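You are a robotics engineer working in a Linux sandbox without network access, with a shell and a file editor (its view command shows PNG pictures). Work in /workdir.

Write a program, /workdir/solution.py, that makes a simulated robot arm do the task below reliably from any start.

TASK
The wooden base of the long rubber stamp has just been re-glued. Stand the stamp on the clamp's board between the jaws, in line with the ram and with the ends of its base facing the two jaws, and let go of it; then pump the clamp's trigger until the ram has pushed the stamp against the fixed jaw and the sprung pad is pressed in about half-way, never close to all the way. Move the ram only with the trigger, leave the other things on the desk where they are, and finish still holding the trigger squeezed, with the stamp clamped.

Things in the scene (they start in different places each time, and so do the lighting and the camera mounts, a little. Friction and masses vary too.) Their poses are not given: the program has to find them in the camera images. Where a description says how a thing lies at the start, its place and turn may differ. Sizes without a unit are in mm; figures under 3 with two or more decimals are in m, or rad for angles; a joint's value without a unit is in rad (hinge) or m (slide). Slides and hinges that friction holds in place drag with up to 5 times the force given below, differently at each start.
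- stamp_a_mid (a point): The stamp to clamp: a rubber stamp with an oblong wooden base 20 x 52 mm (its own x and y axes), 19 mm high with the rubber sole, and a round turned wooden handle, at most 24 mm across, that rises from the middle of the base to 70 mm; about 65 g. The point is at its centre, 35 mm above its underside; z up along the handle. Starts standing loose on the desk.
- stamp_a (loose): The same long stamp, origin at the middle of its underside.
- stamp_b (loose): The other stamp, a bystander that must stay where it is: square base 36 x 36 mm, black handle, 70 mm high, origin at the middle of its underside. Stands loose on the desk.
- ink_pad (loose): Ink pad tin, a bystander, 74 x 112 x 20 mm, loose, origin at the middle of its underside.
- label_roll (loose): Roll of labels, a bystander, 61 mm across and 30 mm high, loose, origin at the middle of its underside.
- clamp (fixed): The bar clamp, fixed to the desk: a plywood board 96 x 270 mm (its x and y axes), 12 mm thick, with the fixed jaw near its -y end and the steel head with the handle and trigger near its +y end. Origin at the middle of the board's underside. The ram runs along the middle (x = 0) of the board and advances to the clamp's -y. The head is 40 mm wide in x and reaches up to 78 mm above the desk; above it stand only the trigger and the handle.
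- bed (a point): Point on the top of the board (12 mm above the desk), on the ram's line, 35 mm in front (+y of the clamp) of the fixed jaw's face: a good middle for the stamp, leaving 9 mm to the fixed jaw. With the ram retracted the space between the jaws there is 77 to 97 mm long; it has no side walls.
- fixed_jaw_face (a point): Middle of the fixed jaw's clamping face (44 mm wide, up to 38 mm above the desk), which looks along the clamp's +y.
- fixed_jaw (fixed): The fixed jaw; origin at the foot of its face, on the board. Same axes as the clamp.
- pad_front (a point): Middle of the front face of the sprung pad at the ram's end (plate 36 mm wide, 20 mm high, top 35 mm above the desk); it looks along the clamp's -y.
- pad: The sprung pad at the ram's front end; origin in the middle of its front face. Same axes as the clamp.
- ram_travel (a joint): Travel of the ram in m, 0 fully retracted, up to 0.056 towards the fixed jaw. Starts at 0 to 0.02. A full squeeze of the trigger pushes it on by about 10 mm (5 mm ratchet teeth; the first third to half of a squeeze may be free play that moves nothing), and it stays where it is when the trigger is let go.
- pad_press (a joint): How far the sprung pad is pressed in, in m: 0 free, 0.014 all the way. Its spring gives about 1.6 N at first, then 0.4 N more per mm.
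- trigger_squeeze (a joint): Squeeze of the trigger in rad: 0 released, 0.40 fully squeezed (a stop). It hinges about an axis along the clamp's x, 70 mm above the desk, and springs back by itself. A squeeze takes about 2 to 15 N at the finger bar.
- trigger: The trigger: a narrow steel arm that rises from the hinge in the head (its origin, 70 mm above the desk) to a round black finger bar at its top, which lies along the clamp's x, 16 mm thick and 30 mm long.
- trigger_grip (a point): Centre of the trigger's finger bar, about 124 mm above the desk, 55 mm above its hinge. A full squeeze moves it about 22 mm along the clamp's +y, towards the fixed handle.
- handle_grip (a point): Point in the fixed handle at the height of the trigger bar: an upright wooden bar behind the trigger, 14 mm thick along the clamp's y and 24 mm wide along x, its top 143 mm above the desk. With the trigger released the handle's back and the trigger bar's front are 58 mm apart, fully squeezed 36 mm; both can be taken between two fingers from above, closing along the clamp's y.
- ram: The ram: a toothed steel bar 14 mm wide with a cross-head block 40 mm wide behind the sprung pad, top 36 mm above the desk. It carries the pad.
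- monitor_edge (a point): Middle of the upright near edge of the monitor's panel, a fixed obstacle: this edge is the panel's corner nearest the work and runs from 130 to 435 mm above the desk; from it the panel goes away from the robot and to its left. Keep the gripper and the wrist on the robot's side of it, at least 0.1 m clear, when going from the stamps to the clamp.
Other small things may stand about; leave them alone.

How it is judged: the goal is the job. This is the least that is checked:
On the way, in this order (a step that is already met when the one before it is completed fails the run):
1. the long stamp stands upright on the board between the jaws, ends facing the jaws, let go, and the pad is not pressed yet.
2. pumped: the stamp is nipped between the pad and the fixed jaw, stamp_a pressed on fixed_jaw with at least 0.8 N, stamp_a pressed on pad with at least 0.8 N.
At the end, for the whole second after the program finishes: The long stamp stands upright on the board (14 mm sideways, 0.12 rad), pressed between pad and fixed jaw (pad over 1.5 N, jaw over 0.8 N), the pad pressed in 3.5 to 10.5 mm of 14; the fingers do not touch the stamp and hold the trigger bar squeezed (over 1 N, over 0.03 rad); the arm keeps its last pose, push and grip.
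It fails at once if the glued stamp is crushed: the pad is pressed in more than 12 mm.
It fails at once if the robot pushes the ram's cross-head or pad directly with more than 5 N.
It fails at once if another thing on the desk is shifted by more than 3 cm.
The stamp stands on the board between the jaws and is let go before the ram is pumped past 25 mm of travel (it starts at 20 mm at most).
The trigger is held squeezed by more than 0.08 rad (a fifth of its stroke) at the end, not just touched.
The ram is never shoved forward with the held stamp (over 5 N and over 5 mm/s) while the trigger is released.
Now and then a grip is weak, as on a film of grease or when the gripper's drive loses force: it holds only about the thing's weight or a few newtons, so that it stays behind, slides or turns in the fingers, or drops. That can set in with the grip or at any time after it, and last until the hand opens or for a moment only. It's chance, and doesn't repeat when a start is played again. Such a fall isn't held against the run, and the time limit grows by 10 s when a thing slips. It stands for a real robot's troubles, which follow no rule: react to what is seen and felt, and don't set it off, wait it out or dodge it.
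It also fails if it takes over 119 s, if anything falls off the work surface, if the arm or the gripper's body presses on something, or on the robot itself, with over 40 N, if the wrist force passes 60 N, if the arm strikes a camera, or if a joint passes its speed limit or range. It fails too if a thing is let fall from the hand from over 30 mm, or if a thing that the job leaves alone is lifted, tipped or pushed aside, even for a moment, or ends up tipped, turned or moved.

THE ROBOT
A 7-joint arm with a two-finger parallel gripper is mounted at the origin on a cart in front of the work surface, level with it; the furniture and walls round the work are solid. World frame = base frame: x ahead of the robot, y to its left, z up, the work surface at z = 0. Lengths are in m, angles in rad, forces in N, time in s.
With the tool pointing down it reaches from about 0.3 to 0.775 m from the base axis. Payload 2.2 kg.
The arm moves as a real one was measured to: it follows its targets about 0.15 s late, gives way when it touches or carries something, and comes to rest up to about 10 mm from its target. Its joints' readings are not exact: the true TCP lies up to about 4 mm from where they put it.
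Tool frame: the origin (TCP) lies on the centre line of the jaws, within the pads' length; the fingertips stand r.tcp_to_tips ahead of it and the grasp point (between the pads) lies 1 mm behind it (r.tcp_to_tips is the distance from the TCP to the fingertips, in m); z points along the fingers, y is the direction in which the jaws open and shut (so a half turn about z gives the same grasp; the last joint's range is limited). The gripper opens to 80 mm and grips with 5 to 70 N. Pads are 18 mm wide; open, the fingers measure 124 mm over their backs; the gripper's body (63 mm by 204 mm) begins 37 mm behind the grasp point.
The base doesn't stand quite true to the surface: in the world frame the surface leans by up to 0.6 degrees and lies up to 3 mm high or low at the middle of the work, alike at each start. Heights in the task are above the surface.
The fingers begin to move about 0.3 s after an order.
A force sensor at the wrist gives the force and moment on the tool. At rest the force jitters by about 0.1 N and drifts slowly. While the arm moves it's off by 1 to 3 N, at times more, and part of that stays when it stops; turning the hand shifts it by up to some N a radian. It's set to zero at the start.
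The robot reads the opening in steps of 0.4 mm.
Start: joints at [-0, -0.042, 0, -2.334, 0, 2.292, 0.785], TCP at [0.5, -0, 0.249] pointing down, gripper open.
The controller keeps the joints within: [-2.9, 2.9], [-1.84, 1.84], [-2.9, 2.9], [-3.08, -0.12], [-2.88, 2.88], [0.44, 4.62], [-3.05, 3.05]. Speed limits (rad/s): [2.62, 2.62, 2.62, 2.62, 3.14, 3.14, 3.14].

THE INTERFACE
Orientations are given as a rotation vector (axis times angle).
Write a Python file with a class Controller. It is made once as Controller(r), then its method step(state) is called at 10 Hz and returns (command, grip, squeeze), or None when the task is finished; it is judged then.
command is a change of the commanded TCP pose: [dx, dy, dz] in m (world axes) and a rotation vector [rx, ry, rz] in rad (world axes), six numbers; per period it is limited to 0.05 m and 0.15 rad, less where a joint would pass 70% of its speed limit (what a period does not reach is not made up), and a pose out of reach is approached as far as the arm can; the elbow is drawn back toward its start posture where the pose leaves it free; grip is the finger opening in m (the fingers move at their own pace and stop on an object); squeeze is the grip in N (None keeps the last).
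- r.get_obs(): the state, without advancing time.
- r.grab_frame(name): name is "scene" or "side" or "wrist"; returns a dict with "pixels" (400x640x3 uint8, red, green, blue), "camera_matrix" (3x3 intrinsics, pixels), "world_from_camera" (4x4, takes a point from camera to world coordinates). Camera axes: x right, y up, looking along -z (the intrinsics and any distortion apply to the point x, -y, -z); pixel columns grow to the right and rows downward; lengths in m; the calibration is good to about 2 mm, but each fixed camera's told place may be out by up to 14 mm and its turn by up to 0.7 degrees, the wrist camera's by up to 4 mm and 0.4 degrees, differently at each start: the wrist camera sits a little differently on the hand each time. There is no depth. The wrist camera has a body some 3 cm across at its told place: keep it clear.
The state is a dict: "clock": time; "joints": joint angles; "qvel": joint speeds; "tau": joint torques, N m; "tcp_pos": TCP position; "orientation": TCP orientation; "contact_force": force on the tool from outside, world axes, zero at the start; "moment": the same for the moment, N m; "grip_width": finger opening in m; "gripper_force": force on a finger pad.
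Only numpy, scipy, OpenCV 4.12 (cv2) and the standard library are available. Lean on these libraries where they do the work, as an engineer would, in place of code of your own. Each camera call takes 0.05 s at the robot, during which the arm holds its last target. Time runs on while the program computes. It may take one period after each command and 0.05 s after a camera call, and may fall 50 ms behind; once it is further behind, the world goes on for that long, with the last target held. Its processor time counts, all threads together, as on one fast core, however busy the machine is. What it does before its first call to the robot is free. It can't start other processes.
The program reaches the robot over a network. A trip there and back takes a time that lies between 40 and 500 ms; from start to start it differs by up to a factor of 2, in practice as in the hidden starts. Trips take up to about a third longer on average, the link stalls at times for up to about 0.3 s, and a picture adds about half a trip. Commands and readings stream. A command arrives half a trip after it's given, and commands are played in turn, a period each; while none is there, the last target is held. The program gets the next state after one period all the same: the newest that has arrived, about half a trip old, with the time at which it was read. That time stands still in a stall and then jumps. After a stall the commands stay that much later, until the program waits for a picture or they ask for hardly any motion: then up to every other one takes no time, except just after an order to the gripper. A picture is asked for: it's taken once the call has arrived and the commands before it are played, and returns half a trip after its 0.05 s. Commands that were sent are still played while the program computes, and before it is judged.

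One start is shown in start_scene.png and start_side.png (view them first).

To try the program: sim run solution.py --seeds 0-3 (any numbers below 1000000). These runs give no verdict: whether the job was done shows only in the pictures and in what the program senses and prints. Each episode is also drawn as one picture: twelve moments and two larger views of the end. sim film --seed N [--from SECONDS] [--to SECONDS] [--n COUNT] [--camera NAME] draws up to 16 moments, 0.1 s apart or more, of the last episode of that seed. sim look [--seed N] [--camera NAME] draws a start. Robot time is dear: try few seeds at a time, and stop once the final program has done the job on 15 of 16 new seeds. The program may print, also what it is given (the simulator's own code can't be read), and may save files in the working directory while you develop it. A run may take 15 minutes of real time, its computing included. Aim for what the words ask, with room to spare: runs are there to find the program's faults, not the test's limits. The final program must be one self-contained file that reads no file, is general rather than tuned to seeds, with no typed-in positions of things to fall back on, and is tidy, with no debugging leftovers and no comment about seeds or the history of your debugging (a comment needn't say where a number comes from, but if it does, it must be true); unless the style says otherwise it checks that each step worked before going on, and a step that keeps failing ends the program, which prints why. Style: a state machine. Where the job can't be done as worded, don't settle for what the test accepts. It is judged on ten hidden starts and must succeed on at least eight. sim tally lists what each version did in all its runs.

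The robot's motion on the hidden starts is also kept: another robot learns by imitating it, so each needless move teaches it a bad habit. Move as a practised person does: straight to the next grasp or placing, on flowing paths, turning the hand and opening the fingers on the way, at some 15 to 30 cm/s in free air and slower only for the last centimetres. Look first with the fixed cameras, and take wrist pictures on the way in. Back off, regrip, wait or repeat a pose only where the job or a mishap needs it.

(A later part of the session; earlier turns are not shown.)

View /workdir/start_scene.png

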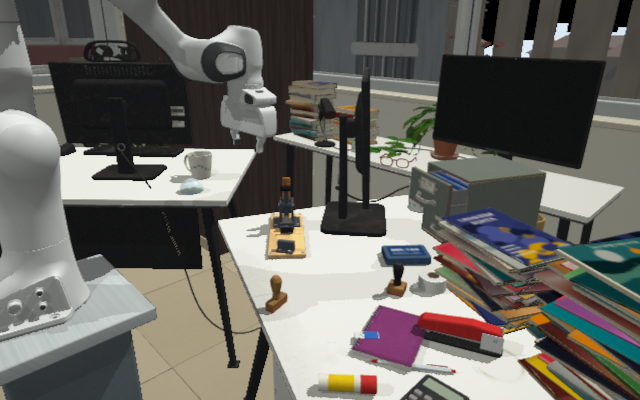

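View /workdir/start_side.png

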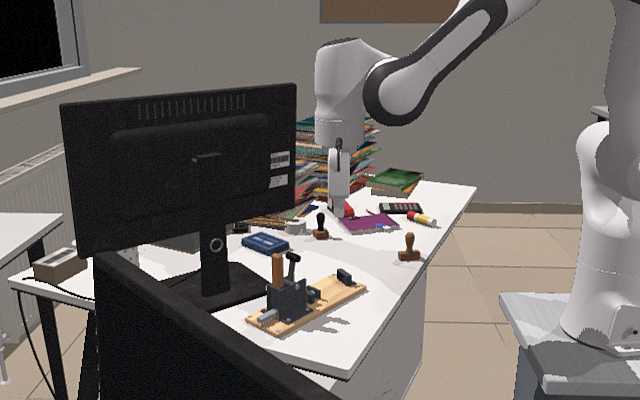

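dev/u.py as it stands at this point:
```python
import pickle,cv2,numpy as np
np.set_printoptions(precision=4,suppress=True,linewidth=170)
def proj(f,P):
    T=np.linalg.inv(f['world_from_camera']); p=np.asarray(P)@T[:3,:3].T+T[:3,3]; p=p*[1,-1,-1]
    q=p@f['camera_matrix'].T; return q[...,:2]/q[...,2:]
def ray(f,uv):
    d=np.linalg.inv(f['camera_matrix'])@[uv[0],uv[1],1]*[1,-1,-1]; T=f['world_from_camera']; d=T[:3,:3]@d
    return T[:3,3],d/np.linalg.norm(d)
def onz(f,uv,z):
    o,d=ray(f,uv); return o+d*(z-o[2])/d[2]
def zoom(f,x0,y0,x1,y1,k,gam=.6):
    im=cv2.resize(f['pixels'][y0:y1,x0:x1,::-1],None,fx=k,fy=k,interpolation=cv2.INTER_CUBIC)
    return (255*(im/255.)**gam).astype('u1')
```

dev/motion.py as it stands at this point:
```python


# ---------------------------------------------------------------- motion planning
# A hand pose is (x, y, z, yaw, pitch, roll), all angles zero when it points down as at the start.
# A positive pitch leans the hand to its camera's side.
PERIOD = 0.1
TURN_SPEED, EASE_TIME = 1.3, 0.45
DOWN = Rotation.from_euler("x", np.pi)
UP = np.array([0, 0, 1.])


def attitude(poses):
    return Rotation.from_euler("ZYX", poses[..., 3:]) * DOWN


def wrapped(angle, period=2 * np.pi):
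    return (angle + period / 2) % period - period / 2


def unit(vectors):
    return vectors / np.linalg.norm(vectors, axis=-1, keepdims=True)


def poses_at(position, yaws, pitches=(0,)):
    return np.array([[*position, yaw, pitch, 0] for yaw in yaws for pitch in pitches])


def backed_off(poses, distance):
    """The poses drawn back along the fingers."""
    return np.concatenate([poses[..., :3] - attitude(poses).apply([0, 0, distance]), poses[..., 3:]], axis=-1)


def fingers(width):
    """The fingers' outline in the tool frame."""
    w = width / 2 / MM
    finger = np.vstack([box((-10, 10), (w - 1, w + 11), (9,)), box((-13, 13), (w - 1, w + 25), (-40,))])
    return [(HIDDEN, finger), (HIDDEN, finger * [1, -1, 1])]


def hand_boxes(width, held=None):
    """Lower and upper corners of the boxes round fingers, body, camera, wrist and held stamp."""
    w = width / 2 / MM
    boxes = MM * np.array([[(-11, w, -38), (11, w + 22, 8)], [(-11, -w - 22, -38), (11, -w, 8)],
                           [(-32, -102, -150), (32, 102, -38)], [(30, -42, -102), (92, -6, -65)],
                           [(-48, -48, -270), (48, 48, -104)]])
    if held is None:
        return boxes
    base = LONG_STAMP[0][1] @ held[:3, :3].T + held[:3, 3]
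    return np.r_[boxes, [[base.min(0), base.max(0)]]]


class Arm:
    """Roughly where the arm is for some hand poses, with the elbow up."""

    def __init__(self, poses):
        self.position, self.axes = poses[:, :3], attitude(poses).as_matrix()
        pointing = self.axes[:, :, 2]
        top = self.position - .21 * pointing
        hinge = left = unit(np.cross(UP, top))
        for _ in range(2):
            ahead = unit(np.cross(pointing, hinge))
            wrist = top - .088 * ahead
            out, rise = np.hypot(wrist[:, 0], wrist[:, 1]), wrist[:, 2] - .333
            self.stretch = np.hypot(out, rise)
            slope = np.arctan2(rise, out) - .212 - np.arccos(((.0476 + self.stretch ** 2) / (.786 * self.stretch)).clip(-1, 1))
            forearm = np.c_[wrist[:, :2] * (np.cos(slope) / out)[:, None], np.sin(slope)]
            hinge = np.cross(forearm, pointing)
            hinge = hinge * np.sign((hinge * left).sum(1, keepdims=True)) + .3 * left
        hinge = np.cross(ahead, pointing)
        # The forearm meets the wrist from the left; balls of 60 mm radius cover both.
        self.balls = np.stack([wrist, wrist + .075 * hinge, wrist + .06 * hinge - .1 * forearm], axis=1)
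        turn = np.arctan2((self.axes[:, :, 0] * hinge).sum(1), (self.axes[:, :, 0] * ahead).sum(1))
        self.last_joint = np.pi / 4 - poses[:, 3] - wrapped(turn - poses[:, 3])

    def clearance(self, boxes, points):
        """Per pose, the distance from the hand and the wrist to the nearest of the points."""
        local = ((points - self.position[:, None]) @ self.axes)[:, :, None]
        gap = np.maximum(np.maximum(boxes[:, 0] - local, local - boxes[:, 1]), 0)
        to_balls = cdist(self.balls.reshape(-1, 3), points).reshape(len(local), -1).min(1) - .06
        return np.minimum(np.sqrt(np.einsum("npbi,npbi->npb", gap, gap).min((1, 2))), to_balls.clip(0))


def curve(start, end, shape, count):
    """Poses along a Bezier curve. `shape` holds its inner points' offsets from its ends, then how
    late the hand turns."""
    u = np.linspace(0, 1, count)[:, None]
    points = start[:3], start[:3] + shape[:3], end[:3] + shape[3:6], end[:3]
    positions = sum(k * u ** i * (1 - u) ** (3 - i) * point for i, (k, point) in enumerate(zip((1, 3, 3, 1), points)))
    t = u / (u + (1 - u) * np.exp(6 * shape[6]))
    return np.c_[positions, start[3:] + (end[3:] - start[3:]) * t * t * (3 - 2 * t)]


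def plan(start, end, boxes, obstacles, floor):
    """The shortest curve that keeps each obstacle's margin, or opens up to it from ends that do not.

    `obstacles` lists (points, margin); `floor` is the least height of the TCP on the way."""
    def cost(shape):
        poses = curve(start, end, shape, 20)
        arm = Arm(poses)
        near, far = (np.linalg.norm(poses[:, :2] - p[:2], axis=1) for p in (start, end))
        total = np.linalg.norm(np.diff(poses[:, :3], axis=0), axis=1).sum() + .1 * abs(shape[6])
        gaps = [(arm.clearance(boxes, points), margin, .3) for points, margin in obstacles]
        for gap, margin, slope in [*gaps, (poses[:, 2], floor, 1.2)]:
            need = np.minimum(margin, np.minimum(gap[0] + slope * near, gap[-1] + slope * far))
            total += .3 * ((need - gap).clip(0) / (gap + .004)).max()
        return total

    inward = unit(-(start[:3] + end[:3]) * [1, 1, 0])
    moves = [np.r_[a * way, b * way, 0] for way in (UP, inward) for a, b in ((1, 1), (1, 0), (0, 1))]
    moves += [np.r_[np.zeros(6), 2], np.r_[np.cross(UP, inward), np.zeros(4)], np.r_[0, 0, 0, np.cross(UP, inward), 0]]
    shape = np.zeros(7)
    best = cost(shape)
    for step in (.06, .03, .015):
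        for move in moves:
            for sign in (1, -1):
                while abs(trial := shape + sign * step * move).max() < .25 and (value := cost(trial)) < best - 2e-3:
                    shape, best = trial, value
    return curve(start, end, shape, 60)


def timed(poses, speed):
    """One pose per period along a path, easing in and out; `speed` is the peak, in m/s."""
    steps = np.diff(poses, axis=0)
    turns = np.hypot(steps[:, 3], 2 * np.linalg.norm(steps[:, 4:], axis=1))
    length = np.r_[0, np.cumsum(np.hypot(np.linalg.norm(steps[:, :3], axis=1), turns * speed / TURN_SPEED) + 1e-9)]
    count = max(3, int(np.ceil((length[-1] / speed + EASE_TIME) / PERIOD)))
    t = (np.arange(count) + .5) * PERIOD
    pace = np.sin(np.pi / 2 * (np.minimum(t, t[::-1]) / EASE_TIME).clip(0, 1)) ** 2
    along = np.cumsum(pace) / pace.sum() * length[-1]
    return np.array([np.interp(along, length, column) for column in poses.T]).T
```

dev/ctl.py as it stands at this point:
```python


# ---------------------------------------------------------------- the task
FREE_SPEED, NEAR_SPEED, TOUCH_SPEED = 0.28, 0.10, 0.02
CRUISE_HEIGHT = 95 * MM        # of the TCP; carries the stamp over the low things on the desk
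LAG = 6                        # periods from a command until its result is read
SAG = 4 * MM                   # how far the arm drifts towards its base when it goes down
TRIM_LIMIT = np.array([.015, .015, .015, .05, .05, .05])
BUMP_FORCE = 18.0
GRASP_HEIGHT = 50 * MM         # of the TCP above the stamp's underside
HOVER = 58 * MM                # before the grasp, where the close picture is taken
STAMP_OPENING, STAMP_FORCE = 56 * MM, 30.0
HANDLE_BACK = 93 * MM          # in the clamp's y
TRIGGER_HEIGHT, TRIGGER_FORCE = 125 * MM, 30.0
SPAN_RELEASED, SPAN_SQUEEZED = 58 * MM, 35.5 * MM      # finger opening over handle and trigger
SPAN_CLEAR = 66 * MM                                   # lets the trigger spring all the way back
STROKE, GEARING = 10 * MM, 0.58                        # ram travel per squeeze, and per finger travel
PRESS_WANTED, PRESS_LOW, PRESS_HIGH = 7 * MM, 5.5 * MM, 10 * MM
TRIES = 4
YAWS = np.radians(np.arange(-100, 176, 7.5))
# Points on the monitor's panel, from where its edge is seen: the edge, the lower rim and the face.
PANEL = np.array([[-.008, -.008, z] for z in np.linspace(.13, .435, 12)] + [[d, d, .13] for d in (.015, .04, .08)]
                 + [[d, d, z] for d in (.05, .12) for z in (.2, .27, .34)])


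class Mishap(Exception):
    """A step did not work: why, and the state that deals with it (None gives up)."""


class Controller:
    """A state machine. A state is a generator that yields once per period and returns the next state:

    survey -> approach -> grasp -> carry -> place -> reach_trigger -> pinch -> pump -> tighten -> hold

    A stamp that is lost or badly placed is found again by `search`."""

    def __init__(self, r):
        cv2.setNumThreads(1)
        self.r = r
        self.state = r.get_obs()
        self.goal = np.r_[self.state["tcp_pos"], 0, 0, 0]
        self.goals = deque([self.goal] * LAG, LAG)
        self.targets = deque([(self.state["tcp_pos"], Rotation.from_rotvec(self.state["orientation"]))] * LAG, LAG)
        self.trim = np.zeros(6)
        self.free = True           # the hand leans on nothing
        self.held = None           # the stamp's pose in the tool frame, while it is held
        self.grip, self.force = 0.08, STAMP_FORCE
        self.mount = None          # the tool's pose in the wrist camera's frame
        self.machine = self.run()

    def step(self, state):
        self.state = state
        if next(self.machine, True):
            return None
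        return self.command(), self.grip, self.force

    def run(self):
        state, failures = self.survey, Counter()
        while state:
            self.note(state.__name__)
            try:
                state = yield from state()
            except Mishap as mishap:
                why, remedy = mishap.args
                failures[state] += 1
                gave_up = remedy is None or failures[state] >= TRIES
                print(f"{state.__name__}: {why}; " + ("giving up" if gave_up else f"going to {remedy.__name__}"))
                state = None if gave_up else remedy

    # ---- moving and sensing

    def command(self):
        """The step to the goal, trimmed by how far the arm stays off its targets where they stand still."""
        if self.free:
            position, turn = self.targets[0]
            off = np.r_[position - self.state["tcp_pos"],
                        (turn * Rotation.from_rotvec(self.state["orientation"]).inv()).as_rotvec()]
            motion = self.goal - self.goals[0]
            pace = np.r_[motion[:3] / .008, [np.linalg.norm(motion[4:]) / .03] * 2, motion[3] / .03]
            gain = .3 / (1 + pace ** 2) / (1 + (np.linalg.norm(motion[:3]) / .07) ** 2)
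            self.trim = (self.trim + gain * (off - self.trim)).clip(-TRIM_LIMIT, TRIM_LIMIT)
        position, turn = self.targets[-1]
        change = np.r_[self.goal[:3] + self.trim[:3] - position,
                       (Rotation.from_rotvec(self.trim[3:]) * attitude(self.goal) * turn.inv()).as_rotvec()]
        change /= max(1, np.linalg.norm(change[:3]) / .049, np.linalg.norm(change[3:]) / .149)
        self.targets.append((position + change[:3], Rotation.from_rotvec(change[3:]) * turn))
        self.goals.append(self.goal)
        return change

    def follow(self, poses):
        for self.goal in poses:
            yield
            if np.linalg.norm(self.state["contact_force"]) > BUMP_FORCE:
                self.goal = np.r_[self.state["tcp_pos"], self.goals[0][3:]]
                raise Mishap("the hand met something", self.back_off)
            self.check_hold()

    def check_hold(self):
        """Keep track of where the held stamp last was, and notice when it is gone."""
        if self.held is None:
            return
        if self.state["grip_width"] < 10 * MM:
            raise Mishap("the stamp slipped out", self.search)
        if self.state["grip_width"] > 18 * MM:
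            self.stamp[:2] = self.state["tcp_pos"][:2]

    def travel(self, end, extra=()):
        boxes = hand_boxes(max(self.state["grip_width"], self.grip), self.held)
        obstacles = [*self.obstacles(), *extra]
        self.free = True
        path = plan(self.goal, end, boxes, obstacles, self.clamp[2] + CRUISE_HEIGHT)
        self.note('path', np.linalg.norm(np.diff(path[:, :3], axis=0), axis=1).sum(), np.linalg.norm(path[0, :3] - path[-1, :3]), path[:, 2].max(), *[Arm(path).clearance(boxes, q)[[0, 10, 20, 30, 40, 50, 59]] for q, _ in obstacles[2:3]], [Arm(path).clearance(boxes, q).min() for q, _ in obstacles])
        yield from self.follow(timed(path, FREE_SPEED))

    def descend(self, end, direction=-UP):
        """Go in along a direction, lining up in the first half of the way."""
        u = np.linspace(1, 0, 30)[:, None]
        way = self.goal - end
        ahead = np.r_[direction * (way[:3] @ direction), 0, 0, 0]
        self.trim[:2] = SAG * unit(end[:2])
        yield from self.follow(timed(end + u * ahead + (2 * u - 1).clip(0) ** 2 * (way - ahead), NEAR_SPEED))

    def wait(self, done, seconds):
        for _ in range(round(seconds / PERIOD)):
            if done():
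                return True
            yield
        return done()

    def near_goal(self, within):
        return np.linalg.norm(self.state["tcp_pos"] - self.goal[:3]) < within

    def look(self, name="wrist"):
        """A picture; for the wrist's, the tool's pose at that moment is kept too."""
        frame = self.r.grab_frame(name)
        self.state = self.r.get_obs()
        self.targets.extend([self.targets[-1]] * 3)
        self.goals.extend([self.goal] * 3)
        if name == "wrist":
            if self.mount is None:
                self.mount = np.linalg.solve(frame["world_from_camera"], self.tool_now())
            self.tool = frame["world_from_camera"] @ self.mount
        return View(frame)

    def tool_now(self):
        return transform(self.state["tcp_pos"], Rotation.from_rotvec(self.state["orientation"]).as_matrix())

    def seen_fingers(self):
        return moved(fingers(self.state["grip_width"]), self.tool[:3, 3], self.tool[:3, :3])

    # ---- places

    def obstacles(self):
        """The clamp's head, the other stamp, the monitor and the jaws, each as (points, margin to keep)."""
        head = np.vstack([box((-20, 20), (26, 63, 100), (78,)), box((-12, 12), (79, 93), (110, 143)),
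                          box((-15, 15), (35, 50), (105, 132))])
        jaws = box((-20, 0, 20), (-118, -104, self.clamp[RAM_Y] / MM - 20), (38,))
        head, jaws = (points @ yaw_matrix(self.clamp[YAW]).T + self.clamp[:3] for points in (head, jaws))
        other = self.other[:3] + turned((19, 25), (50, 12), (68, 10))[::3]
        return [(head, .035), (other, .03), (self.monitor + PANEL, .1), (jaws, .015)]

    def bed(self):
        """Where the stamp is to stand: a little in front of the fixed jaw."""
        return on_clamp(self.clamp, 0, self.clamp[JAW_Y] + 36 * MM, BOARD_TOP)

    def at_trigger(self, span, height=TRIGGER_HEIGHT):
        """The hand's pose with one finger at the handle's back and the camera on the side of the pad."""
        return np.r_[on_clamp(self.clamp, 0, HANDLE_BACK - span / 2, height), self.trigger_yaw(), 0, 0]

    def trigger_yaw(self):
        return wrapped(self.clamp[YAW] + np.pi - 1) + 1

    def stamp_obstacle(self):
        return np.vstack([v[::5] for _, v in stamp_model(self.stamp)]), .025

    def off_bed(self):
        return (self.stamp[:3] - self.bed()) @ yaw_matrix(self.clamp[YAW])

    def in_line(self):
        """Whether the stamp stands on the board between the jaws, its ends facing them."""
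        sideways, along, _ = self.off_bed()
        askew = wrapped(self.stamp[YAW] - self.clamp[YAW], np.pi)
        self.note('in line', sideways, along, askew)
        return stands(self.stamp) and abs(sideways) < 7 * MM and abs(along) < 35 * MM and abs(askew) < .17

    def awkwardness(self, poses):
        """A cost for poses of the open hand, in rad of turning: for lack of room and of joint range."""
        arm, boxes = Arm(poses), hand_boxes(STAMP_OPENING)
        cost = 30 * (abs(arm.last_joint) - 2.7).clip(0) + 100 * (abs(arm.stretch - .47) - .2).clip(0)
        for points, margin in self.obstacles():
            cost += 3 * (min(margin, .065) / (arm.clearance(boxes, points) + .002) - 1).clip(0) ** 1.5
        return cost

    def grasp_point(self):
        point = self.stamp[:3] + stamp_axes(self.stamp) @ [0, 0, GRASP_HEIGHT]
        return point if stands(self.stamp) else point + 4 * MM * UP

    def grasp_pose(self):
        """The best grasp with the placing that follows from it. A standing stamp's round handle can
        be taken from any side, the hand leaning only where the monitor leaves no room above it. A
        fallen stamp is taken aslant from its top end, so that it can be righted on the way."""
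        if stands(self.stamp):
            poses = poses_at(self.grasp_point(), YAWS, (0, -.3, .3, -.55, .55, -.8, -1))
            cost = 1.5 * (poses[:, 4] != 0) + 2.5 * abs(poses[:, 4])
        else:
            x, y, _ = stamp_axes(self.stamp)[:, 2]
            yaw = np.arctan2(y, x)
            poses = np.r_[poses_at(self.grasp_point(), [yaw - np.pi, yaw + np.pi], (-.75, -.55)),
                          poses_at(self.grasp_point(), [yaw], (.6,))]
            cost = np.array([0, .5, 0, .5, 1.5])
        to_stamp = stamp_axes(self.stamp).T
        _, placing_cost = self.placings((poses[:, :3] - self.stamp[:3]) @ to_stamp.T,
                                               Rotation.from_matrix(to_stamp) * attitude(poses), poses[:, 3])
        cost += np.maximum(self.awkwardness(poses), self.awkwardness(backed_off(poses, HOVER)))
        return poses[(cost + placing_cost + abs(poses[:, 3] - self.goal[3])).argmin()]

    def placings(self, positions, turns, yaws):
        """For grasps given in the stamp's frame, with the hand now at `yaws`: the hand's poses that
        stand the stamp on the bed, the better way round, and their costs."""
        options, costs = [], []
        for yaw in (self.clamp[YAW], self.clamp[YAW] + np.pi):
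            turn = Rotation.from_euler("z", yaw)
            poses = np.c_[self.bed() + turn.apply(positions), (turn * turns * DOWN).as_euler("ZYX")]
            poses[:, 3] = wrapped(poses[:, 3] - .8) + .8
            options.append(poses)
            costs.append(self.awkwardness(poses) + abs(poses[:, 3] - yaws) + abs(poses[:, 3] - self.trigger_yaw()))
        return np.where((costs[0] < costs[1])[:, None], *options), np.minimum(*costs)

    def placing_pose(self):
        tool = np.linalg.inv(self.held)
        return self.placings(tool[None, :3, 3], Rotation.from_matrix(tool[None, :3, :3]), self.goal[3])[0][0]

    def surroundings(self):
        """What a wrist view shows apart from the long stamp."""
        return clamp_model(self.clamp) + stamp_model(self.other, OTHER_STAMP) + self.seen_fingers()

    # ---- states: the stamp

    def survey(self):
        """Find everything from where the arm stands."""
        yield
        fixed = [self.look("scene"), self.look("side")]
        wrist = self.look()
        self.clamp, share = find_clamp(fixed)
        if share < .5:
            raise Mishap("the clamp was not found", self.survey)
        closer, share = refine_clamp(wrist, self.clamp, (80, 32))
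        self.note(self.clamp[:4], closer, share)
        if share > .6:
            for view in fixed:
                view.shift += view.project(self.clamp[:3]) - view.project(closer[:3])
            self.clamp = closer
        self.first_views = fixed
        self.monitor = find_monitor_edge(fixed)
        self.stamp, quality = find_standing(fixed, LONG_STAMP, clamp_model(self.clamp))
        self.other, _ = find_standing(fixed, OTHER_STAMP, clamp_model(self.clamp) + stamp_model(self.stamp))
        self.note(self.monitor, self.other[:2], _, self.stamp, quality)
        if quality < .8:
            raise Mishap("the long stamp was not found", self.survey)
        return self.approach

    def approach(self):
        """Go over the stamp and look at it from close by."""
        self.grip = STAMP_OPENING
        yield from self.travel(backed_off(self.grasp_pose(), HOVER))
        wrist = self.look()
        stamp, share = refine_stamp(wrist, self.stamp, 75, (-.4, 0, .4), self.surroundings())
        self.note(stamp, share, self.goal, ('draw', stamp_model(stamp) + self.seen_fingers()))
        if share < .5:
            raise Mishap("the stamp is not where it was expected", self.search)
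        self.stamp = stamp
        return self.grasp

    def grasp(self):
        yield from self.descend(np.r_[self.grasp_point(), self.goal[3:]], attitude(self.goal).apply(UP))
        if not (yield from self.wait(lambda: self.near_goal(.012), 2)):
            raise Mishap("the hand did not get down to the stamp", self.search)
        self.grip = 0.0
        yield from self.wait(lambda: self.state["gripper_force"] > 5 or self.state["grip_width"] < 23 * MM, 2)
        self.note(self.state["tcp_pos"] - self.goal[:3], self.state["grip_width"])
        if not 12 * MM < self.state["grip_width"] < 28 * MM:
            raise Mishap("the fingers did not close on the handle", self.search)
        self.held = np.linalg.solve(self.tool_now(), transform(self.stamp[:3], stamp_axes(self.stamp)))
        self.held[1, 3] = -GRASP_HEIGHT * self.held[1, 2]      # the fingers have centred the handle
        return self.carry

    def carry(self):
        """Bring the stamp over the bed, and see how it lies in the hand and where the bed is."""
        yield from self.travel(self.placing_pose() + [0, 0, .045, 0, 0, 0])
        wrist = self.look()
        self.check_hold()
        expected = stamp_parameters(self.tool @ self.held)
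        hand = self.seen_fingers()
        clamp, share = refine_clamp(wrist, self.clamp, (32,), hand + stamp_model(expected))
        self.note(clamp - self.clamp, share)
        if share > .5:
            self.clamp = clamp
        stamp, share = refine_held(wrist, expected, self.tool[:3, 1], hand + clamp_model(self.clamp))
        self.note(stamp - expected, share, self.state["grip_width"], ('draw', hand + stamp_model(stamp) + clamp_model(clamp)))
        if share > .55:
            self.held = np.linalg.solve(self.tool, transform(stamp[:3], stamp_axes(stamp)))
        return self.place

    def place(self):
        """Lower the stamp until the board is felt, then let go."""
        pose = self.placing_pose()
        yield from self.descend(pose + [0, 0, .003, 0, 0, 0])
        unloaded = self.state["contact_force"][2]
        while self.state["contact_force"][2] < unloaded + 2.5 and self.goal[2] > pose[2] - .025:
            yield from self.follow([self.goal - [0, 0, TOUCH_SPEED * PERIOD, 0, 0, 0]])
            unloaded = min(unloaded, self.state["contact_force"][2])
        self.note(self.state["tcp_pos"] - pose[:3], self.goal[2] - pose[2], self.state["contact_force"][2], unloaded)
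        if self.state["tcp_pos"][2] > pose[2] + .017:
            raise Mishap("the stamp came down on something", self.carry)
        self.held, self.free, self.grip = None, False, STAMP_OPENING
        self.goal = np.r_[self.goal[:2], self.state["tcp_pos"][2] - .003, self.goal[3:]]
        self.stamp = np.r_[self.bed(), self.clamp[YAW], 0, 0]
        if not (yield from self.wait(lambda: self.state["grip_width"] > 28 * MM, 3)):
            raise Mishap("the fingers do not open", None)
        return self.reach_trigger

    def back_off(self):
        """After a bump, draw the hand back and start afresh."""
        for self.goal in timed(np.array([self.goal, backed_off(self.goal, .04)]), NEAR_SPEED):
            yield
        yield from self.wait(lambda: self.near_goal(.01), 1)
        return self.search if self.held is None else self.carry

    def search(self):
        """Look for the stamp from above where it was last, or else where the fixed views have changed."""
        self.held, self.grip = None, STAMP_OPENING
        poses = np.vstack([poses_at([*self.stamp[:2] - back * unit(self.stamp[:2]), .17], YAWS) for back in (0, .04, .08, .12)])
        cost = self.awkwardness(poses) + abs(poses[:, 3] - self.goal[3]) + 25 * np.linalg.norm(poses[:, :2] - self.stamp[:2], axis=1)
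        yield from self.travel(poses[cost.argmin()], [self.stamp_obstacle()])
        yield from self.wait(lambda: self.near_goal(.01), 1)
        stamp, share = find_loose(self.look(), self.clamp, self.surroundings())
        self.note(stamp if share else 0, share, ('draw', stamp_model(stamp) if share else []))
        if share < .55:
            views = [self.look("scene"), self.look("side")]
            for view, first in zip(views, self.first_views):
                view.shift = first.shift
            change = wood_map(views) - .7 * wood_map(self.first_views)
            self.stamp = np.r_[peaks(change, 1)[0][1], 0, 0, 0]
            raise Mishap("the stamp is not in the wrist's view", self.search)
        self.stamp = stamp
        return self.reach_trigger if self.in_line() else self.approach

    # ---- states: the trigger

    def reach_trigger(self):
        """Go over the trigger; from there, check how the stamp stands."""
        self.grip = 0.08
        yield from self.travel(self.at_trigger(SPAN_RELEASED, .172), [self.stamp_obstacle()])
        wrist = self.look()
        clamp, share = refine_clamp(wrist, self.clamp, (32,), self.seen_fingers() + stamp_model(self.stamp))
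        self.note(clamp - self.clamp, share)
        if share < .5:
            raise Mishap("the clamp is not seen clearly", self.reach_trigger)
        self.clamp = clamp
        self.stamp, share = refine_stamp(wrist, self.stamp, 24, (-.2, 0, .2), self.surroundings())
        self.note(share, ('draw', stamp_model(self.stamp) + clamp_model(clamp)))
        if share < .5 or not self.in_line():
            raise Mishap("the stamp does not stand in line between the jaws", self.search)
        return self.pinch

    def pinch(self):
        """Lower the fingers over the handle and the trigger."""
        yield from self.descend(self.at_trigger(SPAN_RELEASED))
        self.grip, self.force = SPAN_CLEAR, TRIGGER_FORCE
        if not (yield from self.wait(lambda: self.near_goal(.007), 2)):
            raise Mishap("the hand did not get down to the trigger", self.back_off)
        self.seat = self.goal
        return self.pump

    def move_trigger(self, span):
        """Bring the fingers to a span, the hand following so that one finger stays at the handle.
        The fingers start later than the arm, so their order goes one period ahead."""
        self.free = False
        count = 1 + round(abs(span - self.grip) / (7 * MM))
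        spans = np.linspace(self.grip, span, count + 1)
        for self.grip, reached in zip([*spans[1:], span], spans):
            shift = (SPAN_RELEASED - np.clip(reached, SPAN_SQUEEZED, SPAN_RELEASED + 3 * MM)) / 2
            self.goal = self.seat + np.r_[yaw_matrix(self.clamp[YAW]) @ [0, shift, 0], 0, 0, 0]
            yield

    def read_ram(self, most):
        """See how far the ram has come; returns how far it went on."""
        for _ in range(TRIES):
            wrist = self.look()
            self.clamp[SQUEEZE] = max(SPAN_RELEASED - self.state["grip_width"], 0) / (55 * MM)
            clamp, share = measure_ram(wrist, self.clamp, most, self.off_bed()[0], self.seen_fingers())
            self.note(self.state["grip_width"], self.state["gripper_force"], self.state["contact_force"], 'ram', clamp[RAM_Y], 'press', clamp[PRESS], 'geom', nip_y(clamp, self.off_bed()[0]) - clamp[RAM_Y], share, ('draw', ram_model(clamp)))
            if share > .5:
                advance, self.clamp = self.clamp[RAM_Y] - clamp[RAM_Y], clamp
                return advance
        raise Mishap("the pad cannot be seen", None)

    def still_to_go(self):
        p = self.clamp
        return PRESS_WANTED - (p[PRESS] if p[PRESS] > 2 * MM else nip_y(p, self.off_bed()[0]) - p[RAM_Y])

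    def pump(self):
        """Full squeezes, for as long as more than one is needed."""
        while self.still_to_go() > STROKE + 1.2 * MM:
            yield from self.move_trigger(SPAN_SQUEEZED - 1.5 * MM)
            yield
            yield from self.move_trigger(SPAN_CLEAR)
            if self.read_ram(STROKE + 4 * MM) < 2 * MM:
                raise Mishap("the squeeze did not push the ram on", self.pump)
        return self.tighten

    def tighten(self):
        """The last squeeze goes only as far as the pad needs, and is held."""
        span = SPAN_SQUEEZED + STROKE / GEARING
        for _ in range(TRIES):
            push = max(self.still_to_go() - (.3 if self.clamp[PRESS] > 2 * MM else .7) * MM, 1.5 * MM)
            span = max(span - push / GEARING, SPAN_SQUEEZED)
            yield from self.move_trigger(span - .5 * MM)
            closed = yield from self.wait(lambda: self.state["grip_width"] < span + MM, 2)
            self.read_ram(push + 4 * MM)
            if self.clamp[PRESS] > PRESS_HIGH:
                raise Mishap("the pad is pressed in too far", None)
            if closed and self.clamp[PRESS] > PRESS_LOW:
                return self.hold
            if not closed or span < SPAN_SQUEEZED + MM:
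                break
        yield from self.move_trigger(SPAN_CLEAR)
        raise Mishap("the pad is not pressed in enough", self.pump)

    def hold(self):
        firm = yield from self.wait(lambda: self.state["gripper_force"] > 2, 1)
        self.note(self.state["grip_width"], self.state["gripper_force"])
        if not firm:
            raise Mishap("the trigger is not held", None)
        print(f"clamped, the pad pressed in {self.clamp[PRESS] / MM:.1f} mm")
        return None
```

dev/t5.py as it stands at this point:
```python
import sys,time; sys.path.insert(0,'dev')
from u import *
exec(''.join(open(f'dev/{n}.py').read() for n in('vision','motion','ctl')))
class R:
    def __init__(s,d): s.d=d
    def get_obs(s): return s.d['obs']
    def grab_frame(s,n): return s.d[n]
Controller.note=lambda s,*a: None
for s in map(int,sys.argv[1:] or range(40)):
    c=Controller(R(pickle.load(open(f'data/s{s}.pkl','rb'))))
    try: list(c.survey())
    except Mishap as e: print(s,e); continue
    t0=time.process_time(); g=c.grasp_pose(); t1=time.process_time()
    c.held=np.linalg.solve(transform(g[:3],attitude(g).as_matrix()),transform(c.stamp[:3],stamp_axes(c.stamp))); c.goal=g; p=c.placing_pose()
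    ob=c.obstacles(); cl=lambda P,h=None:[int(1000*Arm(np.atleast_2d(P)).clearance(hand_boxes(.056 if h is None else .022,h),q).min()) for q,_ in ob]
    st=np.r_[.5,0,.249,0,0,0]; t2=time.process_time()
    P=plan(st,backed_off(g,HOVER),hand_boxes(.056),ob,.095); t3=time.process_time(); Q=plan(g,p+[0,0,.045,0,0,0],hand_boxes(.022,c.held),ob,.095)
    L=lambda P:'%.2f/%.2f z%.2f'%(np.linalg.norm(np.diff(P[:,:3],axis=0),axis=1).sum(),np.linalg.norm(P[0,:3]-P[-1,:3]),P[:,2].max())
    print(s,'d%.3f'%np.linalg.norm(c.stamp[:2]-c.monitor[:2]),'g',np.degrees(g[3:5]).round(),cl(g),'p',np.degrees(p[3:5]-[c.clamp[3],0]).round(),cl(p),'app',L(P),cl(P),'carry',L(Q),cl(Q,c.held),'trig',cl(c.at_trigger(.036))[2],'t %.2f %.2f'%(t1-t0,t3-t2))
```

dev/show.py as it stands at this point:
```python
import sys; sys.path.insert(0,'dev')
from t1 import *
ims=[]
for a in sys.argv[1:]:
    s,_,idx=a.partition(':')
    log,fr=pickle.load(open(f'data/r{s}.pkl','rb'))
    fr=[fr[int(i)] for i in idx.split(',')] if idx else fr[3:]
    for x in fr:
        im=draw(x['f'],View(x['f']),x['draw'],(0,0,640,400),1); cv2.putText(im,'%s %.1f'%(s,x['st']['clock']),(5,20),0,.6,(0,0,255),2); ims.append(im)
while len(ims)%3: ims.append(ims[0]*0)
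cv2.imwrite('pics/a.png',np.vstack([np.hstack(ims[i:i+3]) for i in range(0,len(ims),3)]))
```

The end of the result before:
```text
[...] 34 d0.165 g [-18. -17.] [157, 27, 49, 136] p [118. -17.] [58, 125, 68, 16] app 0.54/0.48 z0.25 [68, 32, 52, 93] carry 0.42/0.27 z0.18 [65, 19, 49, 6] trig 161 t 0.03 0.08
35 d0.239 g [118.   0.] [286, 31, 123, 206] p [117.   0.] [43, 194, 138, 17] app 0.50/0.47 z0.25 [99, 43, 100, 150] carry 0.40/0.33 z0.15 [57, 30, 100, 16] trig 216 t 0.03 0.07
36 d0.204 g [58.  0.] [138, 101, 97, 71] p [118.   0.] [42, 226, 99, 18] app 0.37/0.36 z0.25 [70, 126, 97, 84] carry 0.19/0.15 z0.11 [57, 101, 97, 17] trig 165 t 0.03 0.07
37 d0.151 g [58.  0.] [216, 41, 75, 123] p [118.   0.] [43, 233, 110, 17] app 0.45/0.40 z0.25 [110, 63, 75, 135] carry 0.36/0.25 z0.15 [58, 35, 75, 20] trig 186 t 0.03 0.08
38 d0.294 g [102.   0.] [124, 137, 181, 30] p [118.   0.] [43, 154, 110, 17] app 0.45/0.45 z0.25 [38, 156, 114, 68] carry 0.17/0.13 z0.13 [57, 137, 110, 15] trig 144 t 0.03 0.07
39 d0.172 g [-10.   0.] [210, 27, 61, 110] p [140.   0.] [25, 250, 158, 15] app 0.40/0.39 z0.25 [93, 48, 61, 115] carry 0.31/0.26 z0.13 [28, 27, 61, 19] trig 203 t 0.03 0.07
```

```bash
cd /workdir; python3 - <<'E'
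def rep(s,a,b):
    assert s.count(a)==1,(a,s.count(a)); return s.replace(a,b)
s=open('dev/motion.py').read()
s=rep(s,'''    shape = np.zeros(7)
    best = cost(shape)
''','''    shape = min((np.r_[bow * inward, bow * inward, 0] for bow in (0, .06, .12, .2)), key=cost)
    best = cost(shape)
''')
s=rep(s,"total += .3 * ((need - gap).clip(0) / (gap + .004)).max()","short = (need - gap).clip(0) / (gap + .004)\n            total += .25 * (short.max() + short.mean())")
open('dev/motion.py','w').write(s)
s=open('dev/ctl.py').read()
s=rep(s,"np.arange(-100, 176, 7.5)","np.arange(-160, 181, 10.)")
s=rep(s,'''    def grasp_point(self):
        point = self.stamp[:3] + stamp_axes(self.stamp) @ [0, 0, GRASP_HEIGHT]
''','''    def grasp_point(self, height):
        point = self.stamp[:3] + stamp_axes(self.stamp) @ [0, 0, height]
''')
s=rep(s,'''            poses = poses_at(self.grasp_point(), YAWS, (0, -.3, .3, -.55, .55, -.8, -1))
            cost = 1.5 * (poses[:, 4] != 0) + 2.5 * abs(poses[:, 4])
''','''            poses = np.r_[poses_at(self.grasp_point(GRASP_LOW), YAWS),
                          poses_at(self.grasp_point(GRASP_HIGH), YAWS, (0, -.25, .25, -.5, .5, -.75, .75, -1))]
            cost = .7 * (poses[:, 2] > poses[0, 2]) + (poses[:, 4] != 0) + 2.5 * abs(poses[:, 4])
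''')
s=s.replace("self.grasp_point(), [yaw","self.grasp_point(GRASP_LOW), [yaw")
s=rep(s,"GRASP_HEIGHT = 50 * MM         # of the TCP above the stamp's underside","GRASP_LOW, GRASP_HIGH = 49 * MM, 56 * MM               # of the TCP above the stamp's underside")
s=rep(s,"        yield from self.travel(backed_off(self.grasp_pose(), HOVER))\n","""        pose = self.grasp_pose()
        self.grasp_height = (pose[:3] - self.stamp[:3]) @ stamp_axes(self.stamp)[:, 2]
        yield from self.travel(backed_off(pose, HOVER))
""")
s=rep(s,"np.r_[self.grasp_point(), self.goal[3:]]","np.r_[self.grasp_point(self.grasp_height), self.goal[3:]]")
s=rep(s,"-GRASP_HEIGHT * self.held[1, 2]","-self.grasp_height * self.held[1, 2]")
s=rep(s,"self.clamp[2] + CRUISE_HEIGHT","self.clamp[2] + CRUISE_HEIGHT")
s=rep(s,"CRUISE_HEIGHT = 95 * MM ","CRUISE_HEIGHT = 100 * MM")
s=rep(s,"self.placing_pose() + [0, 0, .045, 0, 0, 0]","self.placing_pose() + [0, 0, .05, 0, 0, 0]")
open('dev/ctl.py','w').write(s)
E
sed -i 's/0,0,.045,0,0,0/0,0,.05,0,0,0/; s/,.095)/,.1)/g' dev/t5.py; OPENBLAS_NUM_THREADS=1 python3 dev/t5.py 0 1 12 13 14 16 19 24 26 28 31 34 37
cat > dev/fk.py <<'E'
import sys; sys.path.insert(0,'dev')
from u import *
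exec(''.join(open(f'dev/{n}.py').read() for n in('vision','motion','ctl')))
A=[0,0,0,.0825,-.0825,0,.088];Dd=[.333,0,.316,0,.384,0,0];AL=np.array([0,-1,1,1,-1,1,1])*np.pi/2
def fk(q):
    T=np.eye(4);o=[]
    for a,d,al,t in zip(A,Dd,AL,q):
        T=T@transform([a,0,0],Rotation.from_euler('x',al).as_matrix())@transform([0,0,d],yaw_matrix(t)); o.append(T)
    return o
for s in sys.argv[1:]:
    log,_=pickle.load(open(f'data/r{s}.pkl','rb')); E=[];C=[]
    m=np.array([.612,-.303,0])+PANEL
    for st,g,*_ in log:
        p=np.r_[st['tcp_pos'],(Rotation.from_rotvec(st['orientation'])*DOWN).as_euler('ZYX')]; p[3]=g[3]+wrapped(p[3]-g[3])
        a=Arm(p[None]); T=fk(st['joints'])[4]; b=np.array([T[:3,3],T[:3,3]+.075*T[:3,1],T[:3,3]+.06*T[:3,1]-.1*T[:3,2]])
        E.append([*np.linalg.norm(a.balls[0]-b,axis=1),abs(a.last_joint[0]-st['joints'][6])]); C.append([a.clearance(hand_boxes(.05),m)[0],cdist(b,m).min()-.06])
    Q=np.array([l[0]['joints'] for l in log])
    print(s,'err',np.max(E,0),'clear',np.min(C,0),'q',Q.min(0).round(2),Q.max(0).round(2))
E
python3 dev/fk.py 0 1 4 5
```

```text
0 d0.112 g [ 40. -14.] [64, 13, 29, 59] p [ 55. -14.] [32, 45, 115, 20] app 0.49/0.43 z0.25 [57, 34, 42, 85] carry 0.26/0.17 z0.17 [56, 6, 28, 12] trig 78 t 0.04 0.08
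1 d0.110 g [-10.   0.] [230, 23, 31, 124] p [140.   0.] [24, 324, 155, 15] app 0.47/0.40 z0.25 [100, 72, 31, 139] carry 0.42/0.28 z0.15 [29, 23, 31, 21] trig 206 t 0.04 0.08
12 d0.111 g [ 20. -43.] [194, 23, 54, 125] p [125. -43.] [61, 93, 58, 20] app 0.49/0.45 z0.25 [94, 33, 81, 105] carry 0.39/0.27 z0.15 [55, 23, 47, 14] trig 140 t 0.04 0.09
13 d0.116 g [ 30. -29.] [134, 24, 51, 62] p [ 30. -29.] [32, 103, 139, 17] app 0.45/0.42 z0.25 [70, 41, 79, 82] carry 0.22/0.20 z0.13 [46, 24, 51, 8] trig 132 t 0.04 0.08
14 d0.052 g [ 60. -57.] [219, 18, 46, 117] p [ 90. -57.] [85, 32, 102, 23] app 0.50/0.43 z0.25 [89, 41, 87, 125] carry 0.44/0.24 z0.17 [63, 17, 46, 14] trig 200 t 0.04 0.09
16 d0.088 g [ 30. -43.] [68, 17, 36, 62] p [120. -43.] [64, 25, 73, 22] app 0.48/0.44 z0.25 [39, 32, 74, 67] carry 0.25/0.18 z0.16 [59, 17, 36, 15] trig 90 t 0.04 0.08
19 d0.115 g [80.  0.] [145, 30, 35, 108] p [215.   0.] [17, 165, 139, 14] app 0.42/0.39 z0.25 [78, 55, 35, 101] carry 0.34/0.22 z0.16 [24, 16, 35, 24] trig 140 t 0.04 0.08
24 d0.091 g [ 60. -29.] [126, 25, 39, 67] p [105. -29.] [70, 83, 99, 27] app 0.45/0.40 z0.25 [41, 45, 63, 70] carry 0.23/0.18 z0.15 [62, 21, 39, 14] trig 150 t 0.04 0.08
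26 d0.127 g [ 60. -29.] [166, 62, 62, 73] p [ 75. -29.] [62, 66, 65, 26] app 0.53/0.46 z0.25 [77, 49, 90, 81] carry 0.23/0.18 z0.14 [62, 53, 62, 15] trig 107 t 0.04 0.08
28 d0.021 g [170.  43.] [119, 16, 16, 73] p [275.  43.] [83, 75, 86, 31] app 0.36/0.35 z0.25 [39, 18, 40, 80] carry 0.23/0.21 z0.12 [63, 16, 13, 17] trig 126 t 0.04 0.07
31 d0.110 g [  0. -43.] [35, 22, 40, 27] p [120. -43.] [64, 36, 57, 22] app 0.48/0.44 z0.25 [45, 67, 70, 65] carry 0.17/0.15 z0.13 [35, 22, 40, 15] trig 50 t 0.04 0.08
34 d0.165 g [-10. -14.] [171, 27, 46, 130] p [125. -14.] [58, 139, 66, 20] app 0.55/0.48 z0.25 [66, 34, 54, 88] carry 0.41/0.27 z0.17 [65, 18, 46, 12] trig 161 t 0.04 0.08
37 d0.151 g [60.  0.] [216, 37, 74, 122] p [120.   0.] [47, 228, 112, 16] app 0.45/0.40 z0.25 [111, 60, 74, 138] carry 0.38/0.25 z0.16 [56, 30, 74, 21] trig 186 t 0.04 0.08
0 err [0.0069 0.009  0.0124 0.0775] clear [0.0128 0.0208] q [-0.59 -0.15 -0.26 -2.55 -0.05  2.29 -1.82] [-0.    0.77  0.12 -1.66  0.09  2.75  0.79]
1 err [0.009  0.0118 0.015  0.1012] clear [0.0064 0.0507] q [-0.58 -0.12 -0.23 -2.54 -0.17  2.29 -1.94] [ 0.03  0.69  0.25 -1.83  0.13  2.73  0.79]
4 err [0.0086 0.0113 0.0152 0.097 ] clear [0.0542 0.1684] q [-0.48 -0.04 -0.17 -2.4  -0.13  2.29 -1.53] [-0.    0.53  0.22 -1.89  0.1   2.73  0.79]
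5 err [0.0102 0.0134 0.0183 0.1153] clear [0.0367 0.0332] q [-0.63 -0.33 -0.3  -2.75 -0.12  2.29 -1.7 ] [ 0.    0.77  0.19 -1.68  0.15  2.73  0.79]
```

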